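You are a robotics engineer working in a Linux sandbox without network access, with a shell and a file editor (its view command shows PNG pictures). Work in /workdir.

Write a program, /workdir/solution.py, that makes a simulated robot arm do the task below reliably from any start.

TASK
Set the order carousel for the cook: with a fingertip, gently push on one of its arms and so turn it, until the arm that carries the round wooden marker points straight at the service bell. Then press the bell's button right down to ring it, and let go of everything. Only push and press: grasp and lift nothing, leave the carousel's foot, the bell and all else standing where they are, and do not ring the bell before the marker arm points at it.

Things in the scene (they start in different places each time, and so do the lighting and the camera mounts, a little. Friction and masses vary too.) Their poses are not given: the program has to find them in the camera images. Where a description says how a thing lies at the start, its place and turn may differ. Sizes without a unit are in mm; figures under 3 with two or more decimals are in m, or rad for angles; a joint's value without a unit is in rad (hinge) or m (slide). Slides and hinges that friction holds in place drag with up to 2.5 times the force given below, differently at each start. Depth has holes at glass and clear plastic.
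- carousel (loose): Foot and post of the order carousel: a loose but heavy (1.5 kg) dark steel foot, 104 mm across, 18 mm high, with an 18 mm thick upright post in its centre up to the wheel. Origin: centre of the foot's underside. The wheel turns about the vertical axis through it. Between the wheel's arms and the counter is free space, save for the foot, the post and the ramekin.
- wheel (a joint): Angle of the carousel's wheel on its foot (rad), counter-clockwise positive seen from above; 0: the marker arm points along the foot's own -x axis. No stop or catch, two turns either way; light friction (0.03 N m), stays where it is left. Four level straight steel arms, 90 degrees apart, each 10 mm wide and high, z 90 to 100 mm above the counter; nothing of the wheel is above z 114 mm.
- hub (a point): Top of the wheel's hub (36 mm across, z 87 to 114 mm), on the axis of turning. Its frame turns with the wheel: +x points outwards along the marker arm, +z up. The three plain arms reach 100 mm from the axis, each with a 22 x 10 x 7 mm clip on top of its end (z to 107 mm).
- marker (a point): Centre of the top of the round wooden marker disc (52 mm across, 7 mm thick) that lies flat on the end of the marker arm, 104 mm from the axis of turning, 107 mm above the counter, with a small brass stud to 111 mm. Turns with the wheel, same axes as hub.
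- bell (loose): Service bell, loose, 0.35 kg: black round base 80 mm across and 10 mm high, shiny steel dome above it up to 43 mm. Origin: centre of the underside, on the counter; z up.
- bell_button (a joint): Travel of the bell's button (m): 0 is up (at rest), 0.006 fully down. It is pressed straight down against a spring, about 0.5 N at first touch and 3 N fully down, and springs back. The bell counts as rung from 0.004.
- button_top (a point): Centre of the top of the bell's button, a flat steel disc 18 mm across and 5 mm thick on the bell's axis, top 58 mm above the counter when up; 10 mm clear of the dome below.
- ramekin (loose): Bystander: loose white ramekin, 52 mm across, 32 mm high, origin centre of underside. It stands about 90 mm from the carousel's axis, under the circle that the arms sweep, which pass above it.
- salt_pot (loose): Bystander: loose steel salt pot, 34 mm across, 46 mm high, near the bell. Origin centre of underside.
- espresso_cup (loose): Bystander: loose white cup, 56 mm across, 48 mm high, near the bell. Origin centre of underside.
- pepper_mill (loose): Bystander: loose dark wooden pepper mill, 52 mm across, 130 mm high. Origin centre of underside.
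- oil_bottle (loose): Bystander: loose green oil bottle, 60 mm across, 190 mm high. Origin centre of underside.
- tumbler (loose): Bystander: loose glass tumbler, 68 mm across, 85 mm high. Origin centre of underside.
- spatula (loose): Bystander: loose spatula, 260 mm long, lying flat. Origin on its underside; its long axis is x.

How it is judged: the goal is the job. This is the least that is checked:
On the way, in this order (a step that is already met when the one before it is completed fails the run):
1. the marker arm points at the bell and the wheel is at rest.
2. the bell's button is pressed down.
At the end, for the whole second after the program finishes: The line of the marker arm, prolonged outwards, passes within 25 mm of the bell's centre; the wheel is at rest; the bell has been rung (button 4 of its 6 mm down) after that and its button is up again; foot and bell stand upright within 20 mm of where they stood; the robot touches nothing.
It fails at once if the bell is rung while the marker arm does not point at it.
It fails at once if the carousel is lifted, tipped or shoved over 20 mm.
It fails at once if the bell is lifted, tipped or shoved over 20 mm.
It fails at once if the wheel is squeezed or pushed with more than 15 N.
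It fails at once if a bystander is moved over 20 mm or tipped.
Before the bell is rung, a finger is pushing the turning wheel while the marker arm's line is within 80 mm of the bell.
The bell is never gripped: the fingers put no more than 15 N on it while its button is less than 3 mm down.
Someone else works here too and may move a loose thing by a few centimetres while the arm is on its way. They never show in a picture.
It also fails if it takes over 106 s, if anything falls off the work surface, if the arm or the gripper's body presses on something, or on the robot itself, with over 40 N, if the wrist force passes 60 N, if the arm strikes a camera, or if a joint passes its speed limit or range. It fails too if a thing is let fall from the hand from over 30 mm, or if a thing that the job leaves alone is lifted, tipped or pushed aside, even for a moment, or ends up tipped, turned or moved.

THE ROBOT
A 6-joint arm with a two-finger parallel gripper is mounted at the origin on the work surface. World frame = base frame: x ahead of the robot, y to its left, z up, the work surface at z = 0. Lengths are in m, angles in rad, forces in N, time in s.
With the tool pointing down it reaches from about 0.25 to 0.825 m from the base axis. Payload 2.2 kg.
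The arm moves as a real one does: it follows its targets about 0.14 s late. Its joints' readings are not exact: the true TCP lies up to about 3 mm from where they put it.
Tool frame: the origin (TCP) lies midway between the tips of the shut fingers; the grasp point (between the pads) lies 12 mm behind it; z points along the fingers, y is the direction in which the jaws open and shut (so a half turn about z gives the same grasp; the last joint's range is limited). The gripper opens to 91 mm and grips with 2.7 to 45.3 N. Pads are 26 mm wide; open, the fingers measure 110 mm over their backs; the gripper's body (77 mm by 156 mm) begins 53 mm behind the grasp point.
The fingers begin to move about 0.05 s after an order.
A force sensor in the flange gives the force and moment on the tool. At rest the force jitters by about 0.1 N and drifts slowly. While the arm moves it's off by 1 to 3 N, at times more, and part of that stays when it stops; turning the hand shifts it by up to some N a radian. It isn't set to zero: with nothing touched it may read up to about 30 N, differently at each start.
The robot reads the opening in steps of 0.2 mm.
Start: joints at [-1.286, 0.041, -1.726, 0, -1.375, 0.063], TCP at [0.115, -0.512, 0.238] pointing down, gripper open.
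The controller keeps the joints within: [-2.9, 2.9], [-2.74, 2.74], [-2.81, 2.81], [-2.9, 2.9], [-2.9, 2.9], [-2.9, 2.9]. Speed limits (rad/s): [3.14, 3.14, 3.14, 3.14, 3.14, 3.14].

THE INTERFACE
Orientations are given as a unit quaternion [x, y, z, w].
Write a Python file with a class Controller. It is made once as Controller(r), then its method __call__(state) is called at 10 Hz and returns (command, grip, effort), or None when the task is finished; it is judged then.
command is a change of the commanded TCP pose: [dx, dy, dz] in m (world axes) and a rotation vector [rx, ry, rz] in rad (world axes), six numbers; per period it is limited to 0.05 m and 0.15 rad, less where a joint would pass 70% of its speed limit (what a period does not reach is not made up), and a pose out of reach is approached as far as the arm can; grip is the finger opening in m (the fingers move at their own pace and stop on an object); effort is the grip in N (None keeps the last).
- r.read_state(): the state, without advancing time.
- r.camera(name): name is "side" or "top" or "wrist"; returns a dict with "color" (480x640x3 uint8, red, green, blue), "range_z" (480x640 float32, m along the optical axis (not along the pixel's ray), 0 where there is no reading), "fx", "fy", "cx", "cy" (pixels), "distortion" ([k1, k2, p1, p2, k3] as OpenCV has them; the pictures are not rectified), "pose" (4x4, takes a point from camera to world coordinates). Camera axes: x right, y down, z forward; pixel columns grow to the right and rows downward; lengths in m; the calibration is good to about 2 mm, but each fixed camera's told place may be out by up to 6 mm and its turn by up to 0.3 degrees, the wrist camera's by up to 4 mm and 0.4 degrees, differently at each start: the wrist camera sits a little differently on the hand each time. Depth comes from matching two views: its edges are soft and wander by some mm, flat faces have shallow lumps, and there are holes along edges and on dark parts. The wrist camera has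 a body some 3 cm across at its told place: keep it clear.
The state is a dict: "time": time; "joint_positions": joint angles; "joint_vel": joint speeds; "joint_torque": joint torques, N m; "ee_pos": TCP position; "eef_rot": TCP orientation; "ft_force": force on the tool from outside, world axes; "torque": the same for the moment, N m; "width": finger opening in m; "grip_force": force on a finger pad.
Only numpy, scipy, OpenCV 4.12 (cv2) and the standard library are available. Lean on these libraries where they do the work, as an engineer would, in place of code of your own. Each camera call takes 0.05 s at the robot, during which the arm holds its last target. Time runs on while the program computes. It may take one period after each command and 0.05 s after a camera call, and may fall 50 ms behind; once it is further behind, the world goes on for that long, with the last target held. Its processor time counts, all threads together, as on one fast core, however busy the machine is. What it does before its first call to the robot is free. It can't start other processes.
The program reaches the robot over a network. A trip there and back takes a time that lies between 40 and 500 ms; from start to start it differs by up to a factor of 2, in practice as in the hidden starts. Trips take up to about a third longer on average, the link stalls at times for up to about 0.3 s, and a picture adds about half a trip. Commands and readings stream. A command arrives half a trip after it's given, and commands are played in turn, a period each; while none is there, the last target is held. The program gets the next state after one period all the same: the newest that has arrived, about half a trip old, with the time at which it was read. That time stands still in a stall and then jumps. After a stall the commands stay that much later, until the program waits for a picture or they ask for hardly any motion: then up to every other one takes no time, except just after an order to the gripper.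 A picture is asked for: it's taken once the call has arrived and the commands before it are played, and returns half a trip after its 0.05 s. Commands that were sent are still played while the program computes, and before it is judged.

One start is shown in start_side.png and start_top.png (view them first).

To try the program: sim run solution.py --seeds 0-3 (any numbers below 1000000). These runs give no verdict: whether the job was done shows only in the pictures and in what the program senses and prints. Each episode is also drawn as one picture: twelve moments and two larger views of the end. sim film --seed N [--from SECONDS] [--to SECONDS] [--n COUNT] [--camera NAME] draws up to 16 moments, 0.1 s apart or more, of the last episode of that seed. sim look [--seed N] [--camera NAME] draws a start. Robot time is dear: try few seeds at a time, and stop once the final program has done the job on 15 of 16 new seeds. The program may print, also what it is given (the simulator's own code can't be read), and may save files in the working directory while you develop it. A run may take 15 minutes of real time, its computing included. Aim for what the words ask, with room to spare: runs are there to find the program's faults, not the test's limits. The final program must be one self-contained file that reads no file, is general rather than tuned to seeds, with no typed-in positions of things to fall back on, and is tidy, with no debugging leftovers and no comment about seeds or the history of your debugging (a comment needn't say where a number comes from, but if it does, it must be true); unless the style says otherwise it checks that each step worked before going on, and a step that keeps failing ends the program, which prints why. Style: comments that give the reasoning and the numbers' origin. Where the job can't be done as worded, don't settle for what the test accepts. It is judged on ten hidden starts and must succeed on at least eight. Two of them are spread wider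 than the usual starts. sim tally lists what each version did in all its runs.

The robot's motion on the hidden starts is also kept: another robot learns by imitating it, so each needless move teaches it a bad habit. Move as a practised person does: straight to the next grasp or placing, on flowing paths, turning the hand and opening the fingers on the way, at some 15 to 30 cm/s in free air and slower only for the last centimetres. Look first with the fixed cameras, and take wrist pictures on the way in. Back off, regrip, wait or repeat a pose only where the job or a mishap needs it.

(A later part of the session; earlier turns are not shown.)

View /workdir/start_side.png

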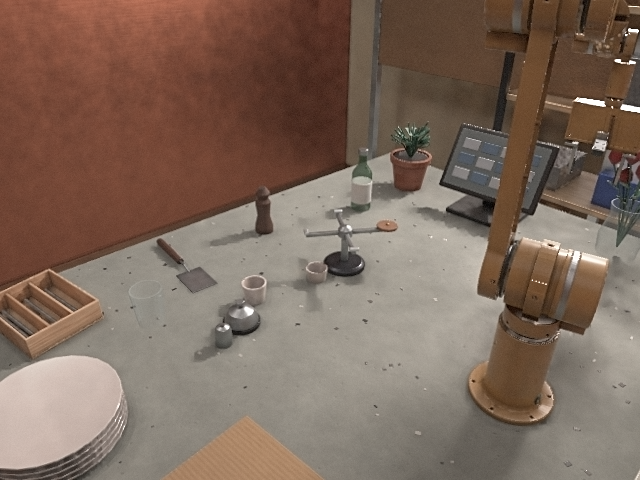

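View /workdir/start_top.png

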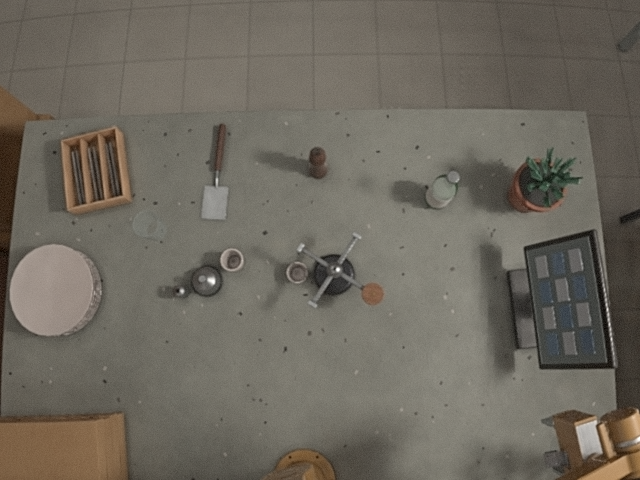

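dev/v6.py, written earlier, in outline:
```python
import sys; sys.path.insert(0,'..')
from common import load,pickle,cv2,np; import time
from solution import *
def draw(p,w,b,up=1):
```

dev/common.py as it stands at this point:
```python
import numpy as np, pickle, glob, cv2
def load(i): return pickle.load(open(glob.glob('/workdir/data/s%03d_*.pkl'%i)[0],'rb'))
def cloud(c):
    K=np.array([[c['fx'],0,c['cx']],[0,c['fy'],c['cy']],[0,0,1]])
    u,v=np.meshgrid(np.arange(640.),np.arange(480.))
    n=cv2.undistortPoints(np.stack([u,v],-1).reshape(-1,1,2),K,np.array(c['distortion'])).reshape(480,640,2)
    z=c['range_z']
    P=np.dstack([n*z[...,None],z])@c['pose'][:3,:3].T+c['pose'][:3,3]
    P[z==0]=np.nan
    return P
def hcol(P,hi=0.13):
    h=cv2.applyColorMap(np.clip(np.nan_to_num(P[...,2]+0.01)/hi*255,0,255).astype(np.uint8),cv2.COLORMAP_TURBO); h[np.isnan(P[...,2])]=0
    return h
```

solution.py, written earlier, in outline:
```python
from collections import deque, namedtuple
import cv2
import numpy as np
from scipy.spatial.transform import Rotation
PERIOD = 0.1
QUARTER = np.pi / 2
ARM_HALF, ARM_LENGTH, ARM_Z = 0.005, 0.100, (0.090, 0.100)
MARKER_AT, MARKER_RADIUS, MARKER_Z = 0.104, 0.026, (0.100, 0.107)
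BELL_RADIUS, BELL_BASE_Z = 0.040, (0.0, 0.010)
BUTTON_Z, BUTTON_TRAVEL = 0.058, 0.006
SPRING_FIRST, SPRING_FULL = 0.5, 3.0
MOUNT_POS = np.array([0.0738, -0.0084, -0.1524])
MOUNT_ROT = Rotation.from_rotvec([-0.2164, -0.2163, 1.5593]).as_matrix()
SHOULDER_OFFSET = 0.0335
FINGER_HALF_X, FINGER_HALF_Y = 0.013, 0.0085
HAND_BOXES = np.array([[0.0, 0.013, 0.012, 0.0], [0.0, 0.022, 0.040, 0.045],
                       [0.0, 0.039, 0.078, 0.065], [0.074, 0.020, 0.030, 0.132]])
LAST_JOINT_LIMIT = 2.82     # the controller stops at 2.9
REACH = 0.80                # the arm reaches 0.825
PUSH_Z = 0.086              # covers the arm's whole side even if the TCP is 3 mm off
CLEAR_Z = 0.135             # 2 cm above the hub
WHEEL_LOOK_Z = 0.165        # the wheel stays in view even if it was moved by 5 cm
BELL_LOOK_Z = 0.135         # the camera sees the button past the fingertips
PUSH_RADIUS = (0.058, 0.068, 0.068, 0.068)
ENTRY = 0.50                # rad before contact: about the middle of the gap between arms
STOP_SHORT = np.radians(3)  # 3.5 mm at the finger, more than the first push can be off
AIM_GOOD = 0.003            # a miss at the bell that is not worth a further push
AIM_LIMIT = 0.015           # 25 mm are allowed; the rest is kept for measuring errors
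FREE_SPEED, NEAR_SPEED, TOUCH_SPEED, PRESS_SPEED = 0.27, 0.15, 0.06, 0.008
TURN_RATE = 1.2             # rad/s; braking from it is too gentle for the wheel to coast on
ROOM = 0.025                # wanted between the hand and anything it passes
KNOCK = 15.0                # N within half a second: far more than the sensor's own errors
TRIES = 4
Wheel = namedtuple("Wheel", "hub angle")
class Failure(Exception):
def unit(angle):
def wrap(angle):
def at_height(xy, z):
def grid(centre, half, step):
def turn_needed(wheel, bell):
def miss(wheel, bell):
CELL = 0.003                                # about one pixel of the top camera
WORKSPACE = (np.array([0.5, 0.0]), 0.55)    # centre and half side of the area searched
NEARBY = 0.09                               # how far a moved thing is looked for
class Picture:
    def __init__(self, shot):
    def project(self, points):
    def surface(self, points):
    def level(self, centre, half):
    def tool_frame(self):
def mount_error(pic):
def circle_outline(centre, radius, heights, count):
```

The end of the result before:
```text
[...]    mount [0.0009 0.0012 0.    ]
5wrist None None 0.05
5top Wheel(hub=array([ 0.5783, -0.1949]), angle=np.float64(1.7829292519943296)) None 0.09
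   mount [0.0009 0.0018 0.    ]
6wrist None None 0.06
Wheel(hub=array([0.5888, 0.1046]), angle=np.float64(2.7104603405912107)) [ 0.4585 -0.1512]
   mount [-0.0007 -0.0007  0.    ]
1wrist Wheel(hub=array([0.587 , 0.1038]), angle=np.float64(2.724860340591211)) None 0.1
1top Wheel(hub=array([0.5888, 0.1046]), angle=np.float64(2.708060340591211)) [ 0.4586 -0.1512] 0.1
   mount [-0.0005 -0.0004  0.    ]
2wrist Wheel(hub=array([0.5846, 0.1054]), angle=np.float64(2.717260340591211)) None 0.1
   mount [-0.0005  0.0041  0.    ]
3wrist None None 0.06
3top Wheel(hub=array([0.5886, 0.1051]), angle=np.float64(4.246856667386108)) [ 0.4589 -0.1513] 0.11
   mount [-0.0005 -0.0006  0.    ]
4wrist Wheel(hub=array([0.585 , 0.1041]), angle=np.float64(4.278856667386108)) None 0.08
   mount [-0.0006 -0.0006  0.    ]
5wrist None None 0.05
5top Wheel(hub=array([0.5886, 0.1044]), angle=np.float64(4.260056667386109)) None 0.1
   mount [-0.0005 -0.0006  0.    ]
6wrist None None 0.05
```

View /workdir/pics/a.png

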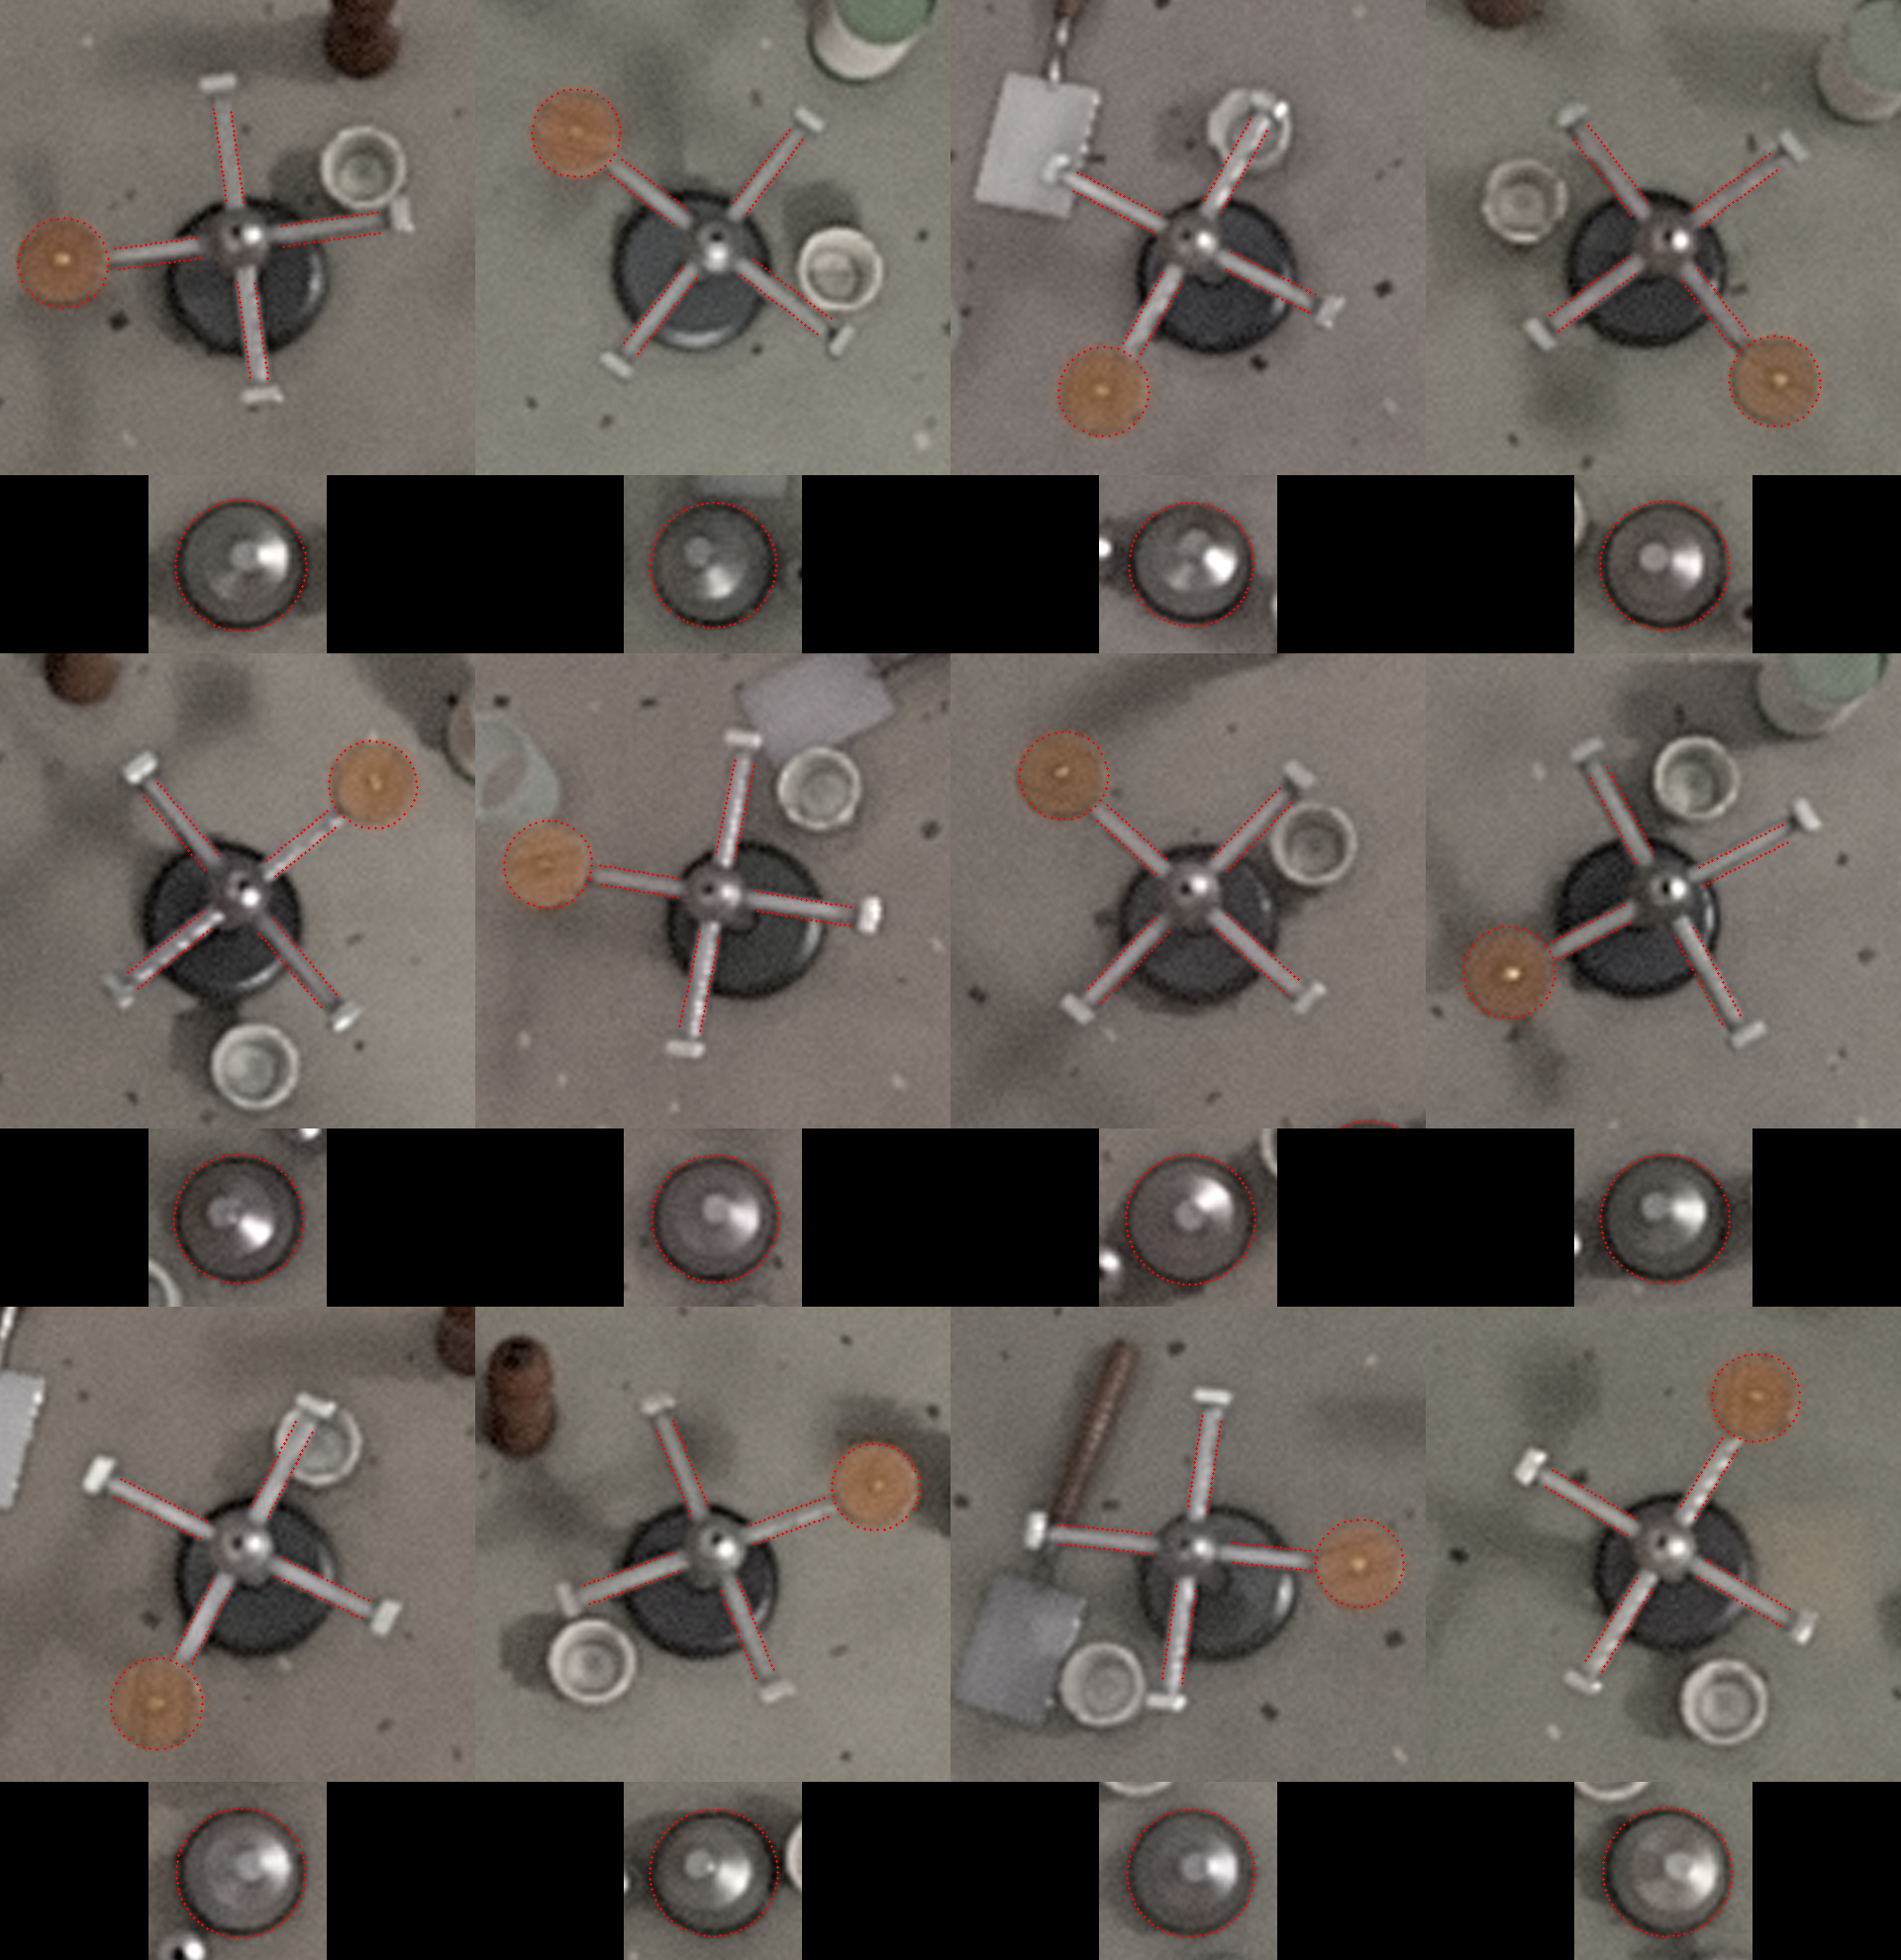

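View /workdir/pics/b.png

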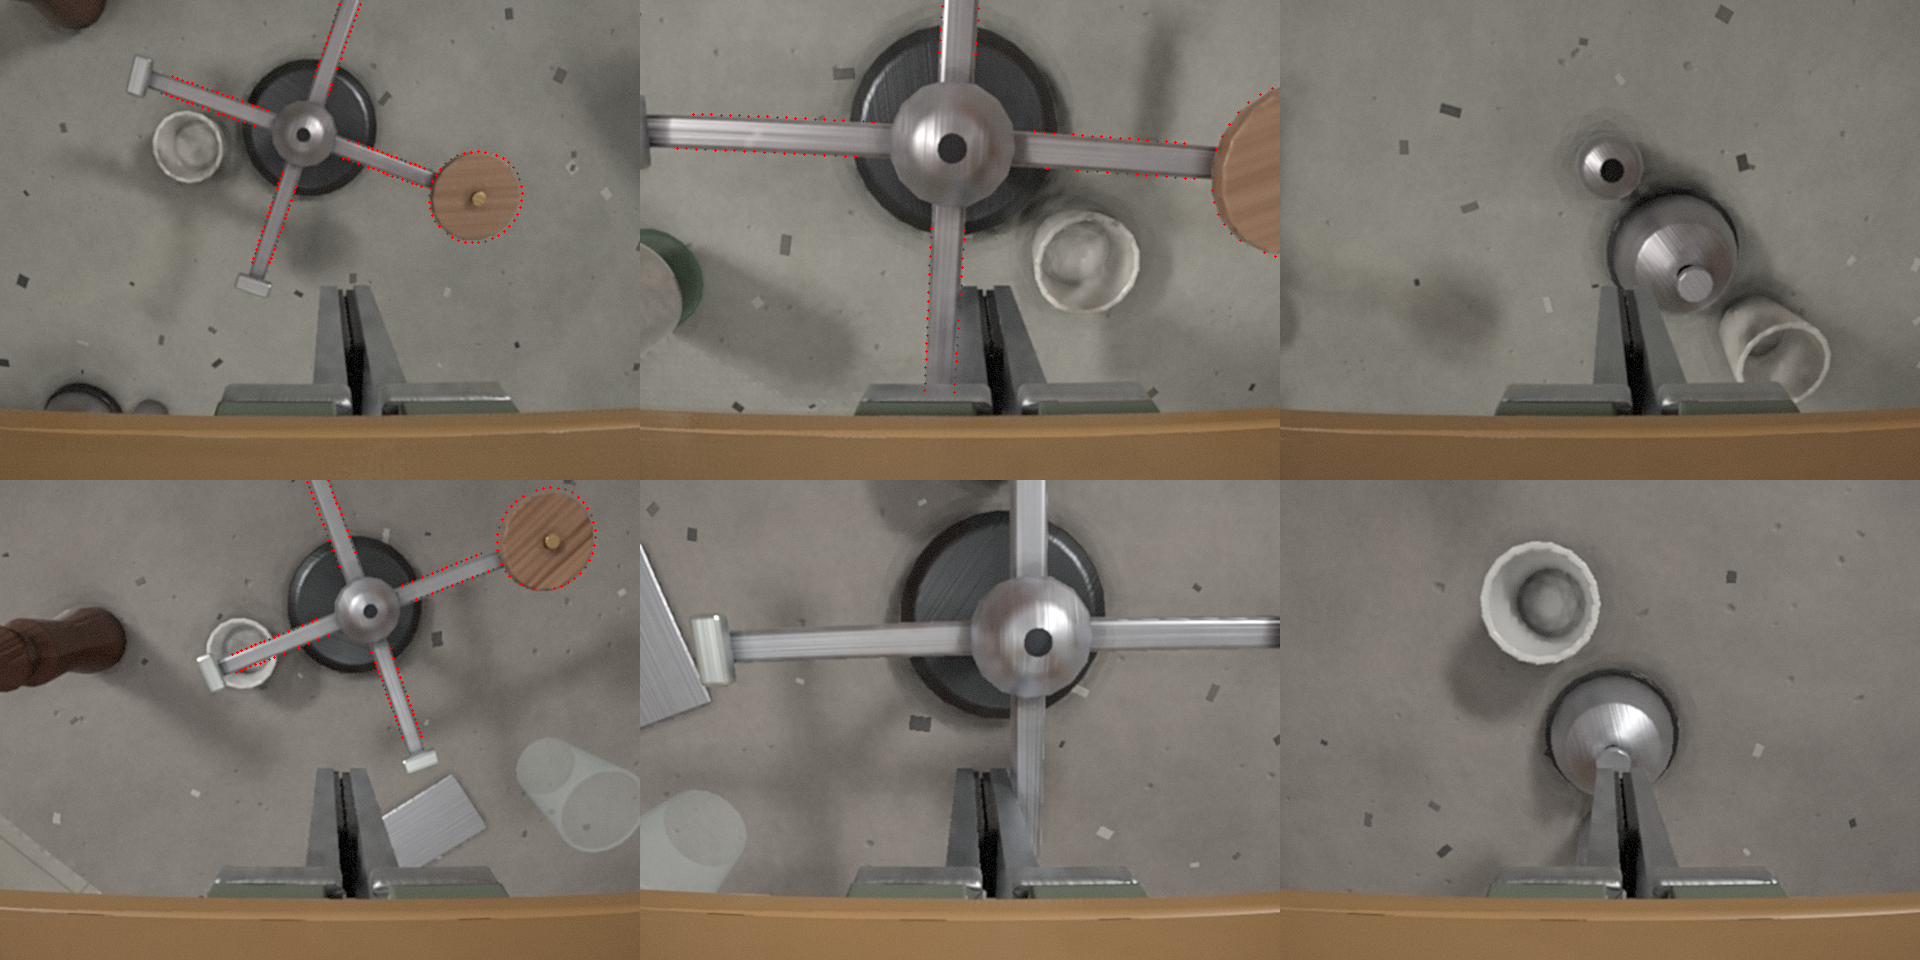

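```bash
cd /workdir/dev; cat > v7.py <<'E'
from v6 import *
from common import cloud
import solution as S
log,pics=pickle.load(open('ex_2401.pkl','rb'))
p=Picture(pics['5wrist'][0]); p.level(p.eye[:2],.15); print(p.eye-p.shot['pose'][:3,3])
b=fit_outline(p,BELL_OUTLINE,np.array([.469,.137]))[0]; print(b)
P=cloud(p.shot); r=np.linalg.norm(P[...,:2]-b,axis=-1)
for a in np.arange(0,.046,.003): z=P[...,2][(r>=a)&(r<a+.003)&(P[...,2]<.07)]; print(round(a+.0015,4),np.percentile(z,[20,50,80]))
base=S.WHEEL_OUTLINE
foot=circle_outline([0,0],.052,(0,.012),48); hub=circle_outline([0,0],.018,(.09,.103),24)
clips=np.array([[*(r*unit(k*QUARTER)+s*.011*unit((k+1)*QUARTER)),*(s*unit((k+1)*QUARTER)),.1,.107] for k in(1,2,3) for s in(-1,1) for r in (.092,.095,.098)])
ims=[]
for name,O in (('base',base),('foot',np.vstack([base,foot])),('foot+clips',np.vstack([base,foot,clips])),('all',np.vstack([base,foot,clips,hub]))):
  print(name); S.WHEEL_OUTLINE=O
  for f in ('2401','3630'):
    log,pics=pickle.load(open('ex_%s.pkl'%f,'rb'))
    p=Picture(pics['0top'][0]); p.level(*WORKSPACE); w=find_wheel(p); b=find_bell(p); out=[('0top',w)]
    for k in ('1top','1wrist','2wrist','3top','5top','4wrist'):
        p=Picture(pics[k][0])
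        if 'wrist' in k: p.eye-=p.tool_frame()[0]@mount_error(p); p.level(p.eye[:2],.15)
        else: p.level(*WORKSPACE)
        w2=find_wheel(p,Wheel(w.hub,w.angle+(turn_needed(w,b) if k[0]>'2' else 0)))
        if w2: out.append((k,w2))
        if name=='all' and k in('4wrist','5top'):
            import v6; v6.WHEEL_OUTLINE=O
            ims.append(cv2.resize(draw(p,w2,None,2),(1280,960))[:700] if k=='4wrist' else np.pad(crop(p,draw(p,w2,None,5),w2.hub,.1,5,350),((0,0),(0,0),(0,0))))
    print('  ',*['%s %.1f %.1f %.2f |'%(k,*(1000*x.hub),np.degrees(x.angle)) for k,x in out])
cv2.imwrite('../pics/a.png',np.vstack([np.hstack(ims[:2]),np.hstack(ims[2:])]))
E
python3 v7.py
```

View /workdir/pics/a.png

```text
[ 0.      0.     -0.0049]
[0.4692 0.1393]
0.0015 [0.0605 0.062  0.0624]
0.0045 [0.061  0.0619 0.0624]
0.0075 [0.0496 0.0607 0.062 ]
0.0105 [0.0464 0.048  0.0602]
0.0135 [0.0451 0.0459 0.0467]
0.0165 [0.0432 0.0442 0.0451]
0.0195 [0.0415 0.0425 0.0436]
0.0225 [0.0397 0.0408 0.0418]
0.0255 [0.038  0.0391 0.0401]
0.0285 [0.0348 0.0365 0.038 ]
0.0315 [0.0298 0.0318 0.0337]
0.0345 [0.0225 0.0264 0.029 ]
0.0375 [0.0146 0.0165 0.0205]
0.0405 [0.0073 0.0114 0.0138]
0.0435 [0.004  0.0048 0.0061]
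0.0465 [0.0037 0.0043 0.005 ]
base
   0top 577.5 -194.8 217.36 | 1wrist 575.3 -193.0 218.17 | 2wrist 576.3 -192.6 218.40 | 3top 577.6 -195.1 102.57 | 5top 578.3 -194.9 102.15 | 4wrist 576.8 -195.3 101.08 |
   0top 588.8 104.6 155.30 | 1top 588.8 104.6 155.16 | 1wrist 587.0 103.8 156.12 | 2wrist 585.0 105.3 155.69 | 3top 588.6 105.1 243.33 | 5top 588.6 104.4 244.08 | 4wrist 584.8 104.3 245.16 |
foot
   0top 577.5 -194.5 217.55 | 1wrist 574.5 -192.3 219.08 | 2wrist 575.4 -191.2 218.56 | 3top 576.9 -195.4 102.29 | 5top 578.3 -195.0 102.22 | 4wrist 576.8 -195.3 101.08 |
   0top 589.1 104.6 155.23 | 1top 588.7 104.7 155.30 | 1wrist 587.0 103.8 156.08 | 2wrist 585.3 104.6 156.60 | 3top 588.8 105.5 243.10 | 5top 588.9 104.8 243.99 | 4wrist 585.2 105.2 245.46 |
foot+clips
   0top 577.5 -194.6 217.55 | 1wrist 575.2 -192.0 218.69 | 2wrist 575.4 -191.1 218.62 | 3top 576.2 -195.6 101.51 | 5top 577.8 -194.9 101.76 | 4wrist 576.8 -195.2 101.15 |
   0top 588.8 104.6 155.30 | 1top 588.9 104.4 155.23 | 1wrist 586.8 103.6 156.05 | 2wrist 588.0 105.8 155.23 | 3top 588.9 104.8 243.53 | 5top 588.8 104.4 244.08 | 4wrist 586.4 105.9 244.08 |
all
   0top 577.5 -194.5 217.48 | 1wrist 575.9 -193.0 218.46 | 2wrist 575.5 -191.1 218.62 | 3top 576.9 -194.8 102.02 | 5top 576.6 -194.3 101.01 | 4wrist 576.8 -195.3 101.15 |
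   0top 588.8 104.5 155.37 | 1top 588.8 104.5 155.23 | 1wrist 586.9 103.8 156.08 | 2wrist 585.2 104.5 156.60 | 3top 588.7 105.2 243.46 | 5top 589.1 104.8 244.04 | 4wrist 586.4 105.8 244.06 |
```

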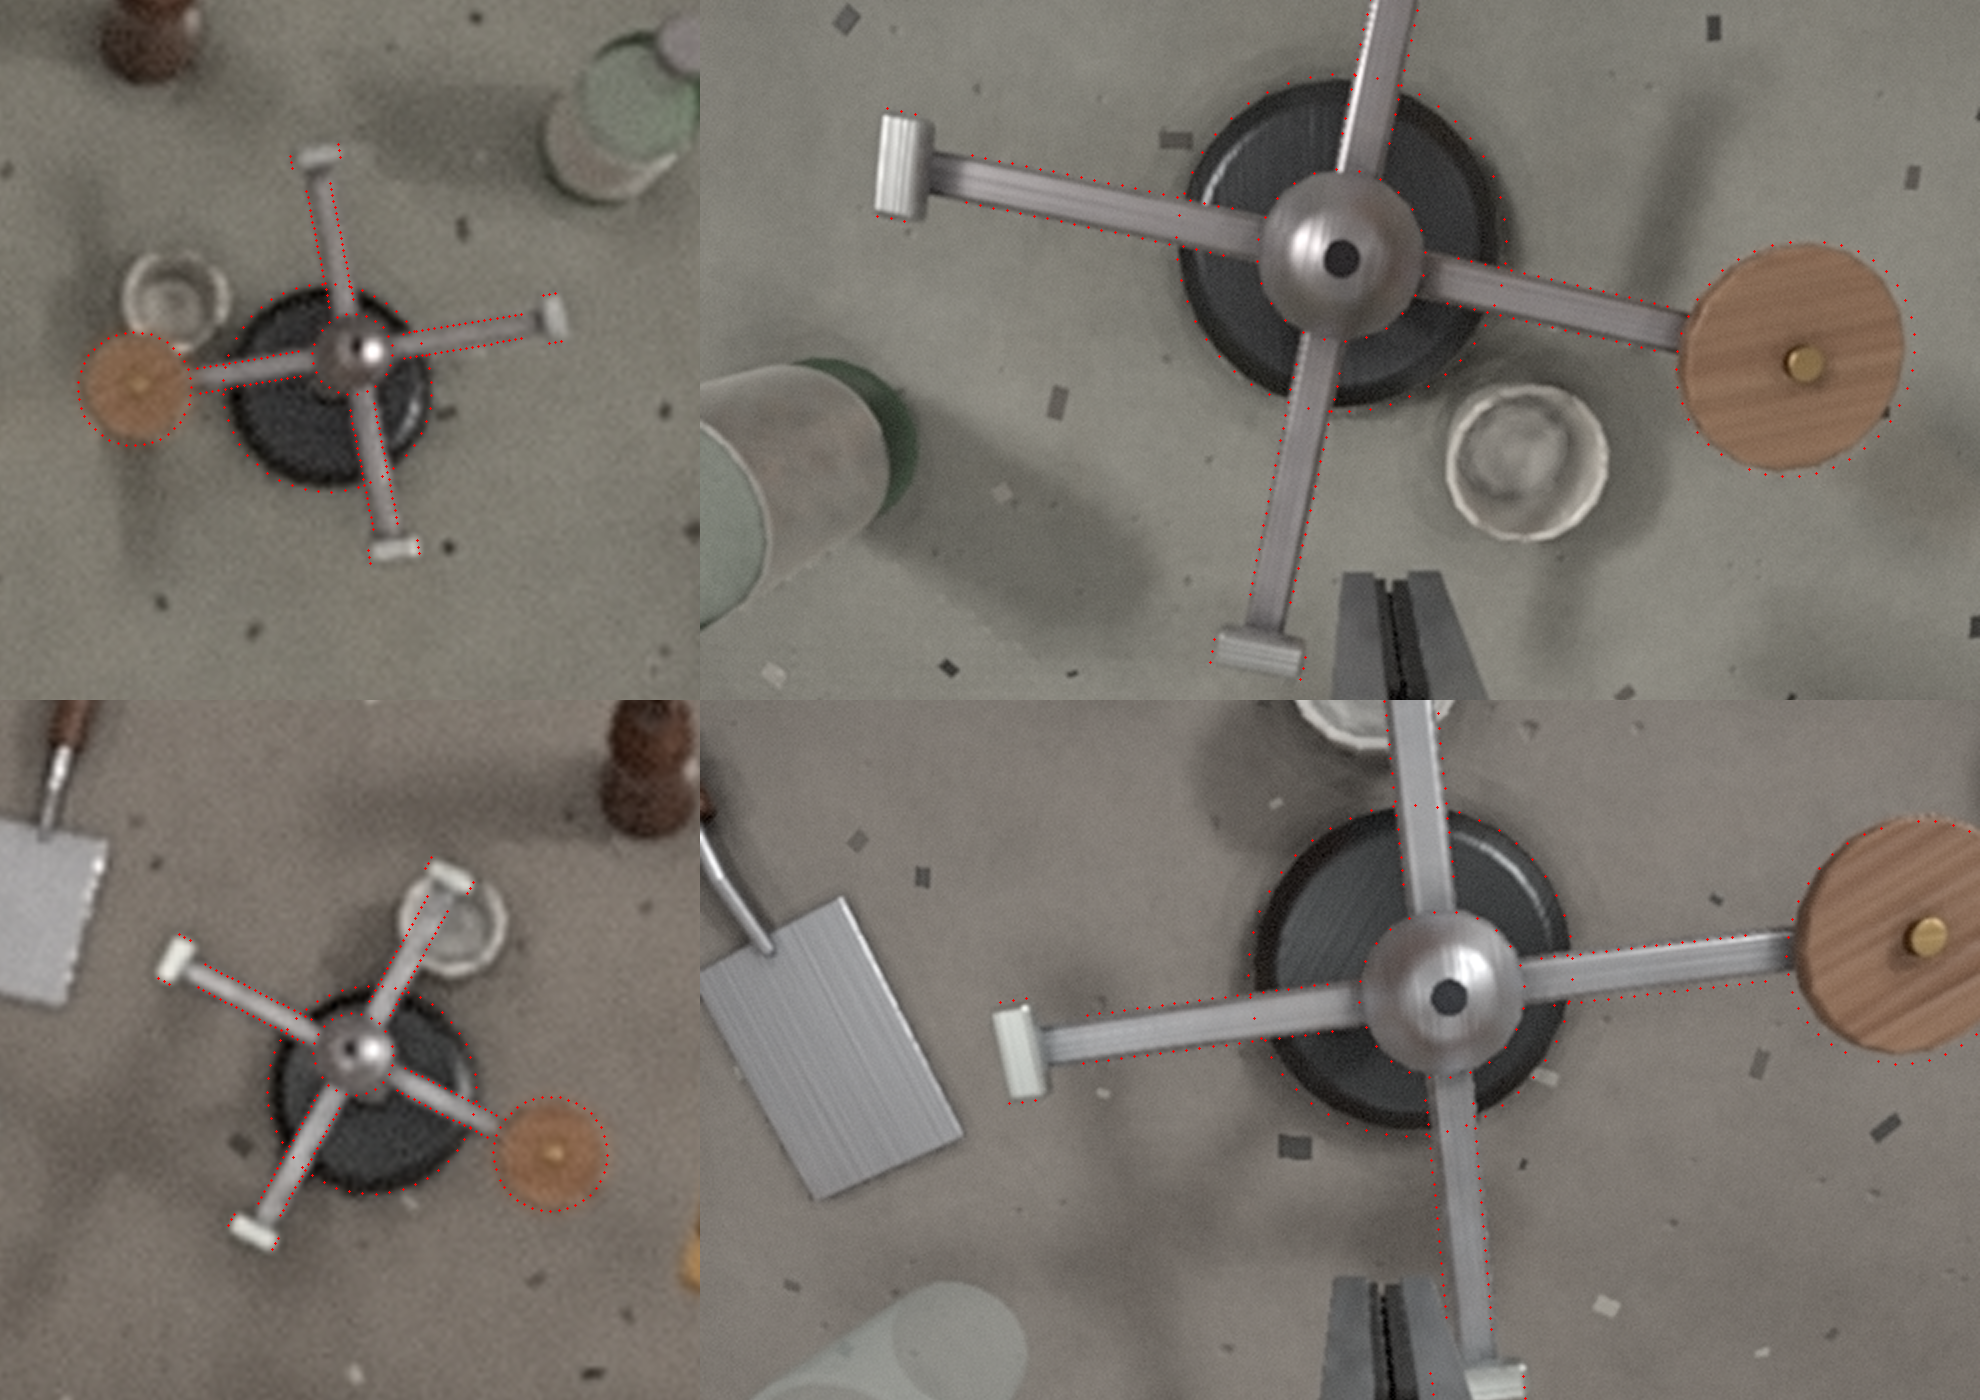

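```bash
cd /workdir/dev; cat > v8.py <<'E'
from v6 import *
import solution as S, itertools
def score(p,O,c,a):
    rot=np.array([unit(a),unit(a+QUARTER)]); X=O[:,:2]@rot+c; n=O[:,2:4]@rot; f=((p.eye[:2]-X)*n).sum(1)>0; z=np.where(f,O[:,4],O[:,5])[:,None]
    px,d=p.project(at_height(X[:,None]+n[:,None]*np.array([-1e-4,1e-4])[:,None],z)); col=cv2.remap(p.color,px,None,1,borderValue=[np.nan]*3)
    e=np.sqrt(((col[:,1]-col[:,0])**2).mean(-1))*d[:,0]/p.shot['fx']/2e-4; return np.nansum(e/(e+12))
def arms(h,s): return np.array([[*(r*unit(k*QUARTER)+q*h*unit((k+1)*QUARTER)),*(q*unit((k+1)*QUARTER)),.095-s,.095+s] for k in range(4) for q in(-1,1) for r in np.arange(.025,.085 if k else .074,.003)])
L=[]
for f in ('2401','3630'):
    log,pics=pickle.load(open('ex_%s.pkl'%f,'rb'))
    p=Picture(pics['0top'][0]); p.level(*WORKSPACE); w=find_wheel(p); b=find_bell(p)
    for k in ('1wrist','2wrist','4wrist'):
        p=Picture(pics[k][0]); p.eye-=p.tool_frame()[0]@mount_error(p); z0=p.eye[2]; p.level(p.eye[:2],.15)
        w2=find_wheel(p,Wheel(w.hub,w.angle+(turn_needed(w,b) if k[0]>'2' else 0))); L.append((p,w2))
        z1=p.eye[2]; R=[]
        for dz in np.arange(-.004,.0101,.001):
            p.eye[2]=z1+dz; O=np.vstack([arms(.0047,.002),circle_outline([.104,0],.0257,(.101,.106),40)]); c,a=fit_outline(p,O,*w2); R.append((score(p,O,c,a),dz))
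        print(f,k,'level',round(z1-z0,4),'best dz',max(R)); p.eye[2]=z1+max(R)[1]
for h,s in itertools.product((.0042,.0045,.0047,.005),(0,.0025,.005)):
    O=np.vstack([arms(h,s),circle_outline([.104,0],.0257,(.101,.106),40)]); F=[fit_outline(p,O,*w) for p,w in L]
    print(h,s,round(sum(score(p,O,*f) for (p,w),f in zip(L,F))),np.degrees([f[1] for f in F]).round(2))
E
python3 v8.py
```

```text
2401 1wrist level -0.0052 best dz (np.float32(79.90915), np.float64(0.004))
2401 2wrist level -0.0049 best dz (np.float32(68.16554), np.float64(0.0))
2401 4wrist level -0.0057 best dz (np.float32(74.52173), np.float64(0.002))
3630 1wrist level -0.0048 best dz (np.float32(83.581665), np.float64(0.004))
3630 2wrist level -0.0044 best dz (np.float32(57.739037), np.float64(0.01))
3630 4wrist level -0.0041 best dz (np.float32(74.69012), np.float64(0.01))
0.0042 0 472 [218.46 218.79 101.08 155.53 155.6  244.7 ]
0.0042 0.0025 461 [218.4  218.62 101.31 155.57 155.83 244.84]
0.0042 0.005 447 [218.46 218.99 101.08 155.83 155.85 245.05]
0.0045 0 457 [218.17 218.53 101.31 155.64 155.83 245.05]
0.0045 0.0025 451 [218.07 219.01 101.31 156.03 155.92 245.07]
0.0045 0.005 432 [218.4  218.92 101.31 155.76 155.83 244.54]
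0.0047 0 449 [218.07 218.85 101.31 156.03 155.85 245.  ]
0.0047 0.0025 434 [217.94 218.85 101.31 155.8  155.85 244.77]
0.0047 0.005 417 [218.4  218.46 101.44 155.89 156.21 244.01]
0.005 0 427 [217.78 218.46 101.17 155.89 155.8  244.77]
0.005 0.0025 411 [217.71 218.46 101.15 156.03 156.24 243.95]
0.005 0.005 392 [217.71 218.4  101.08 156.1  156.21 244.01]
```

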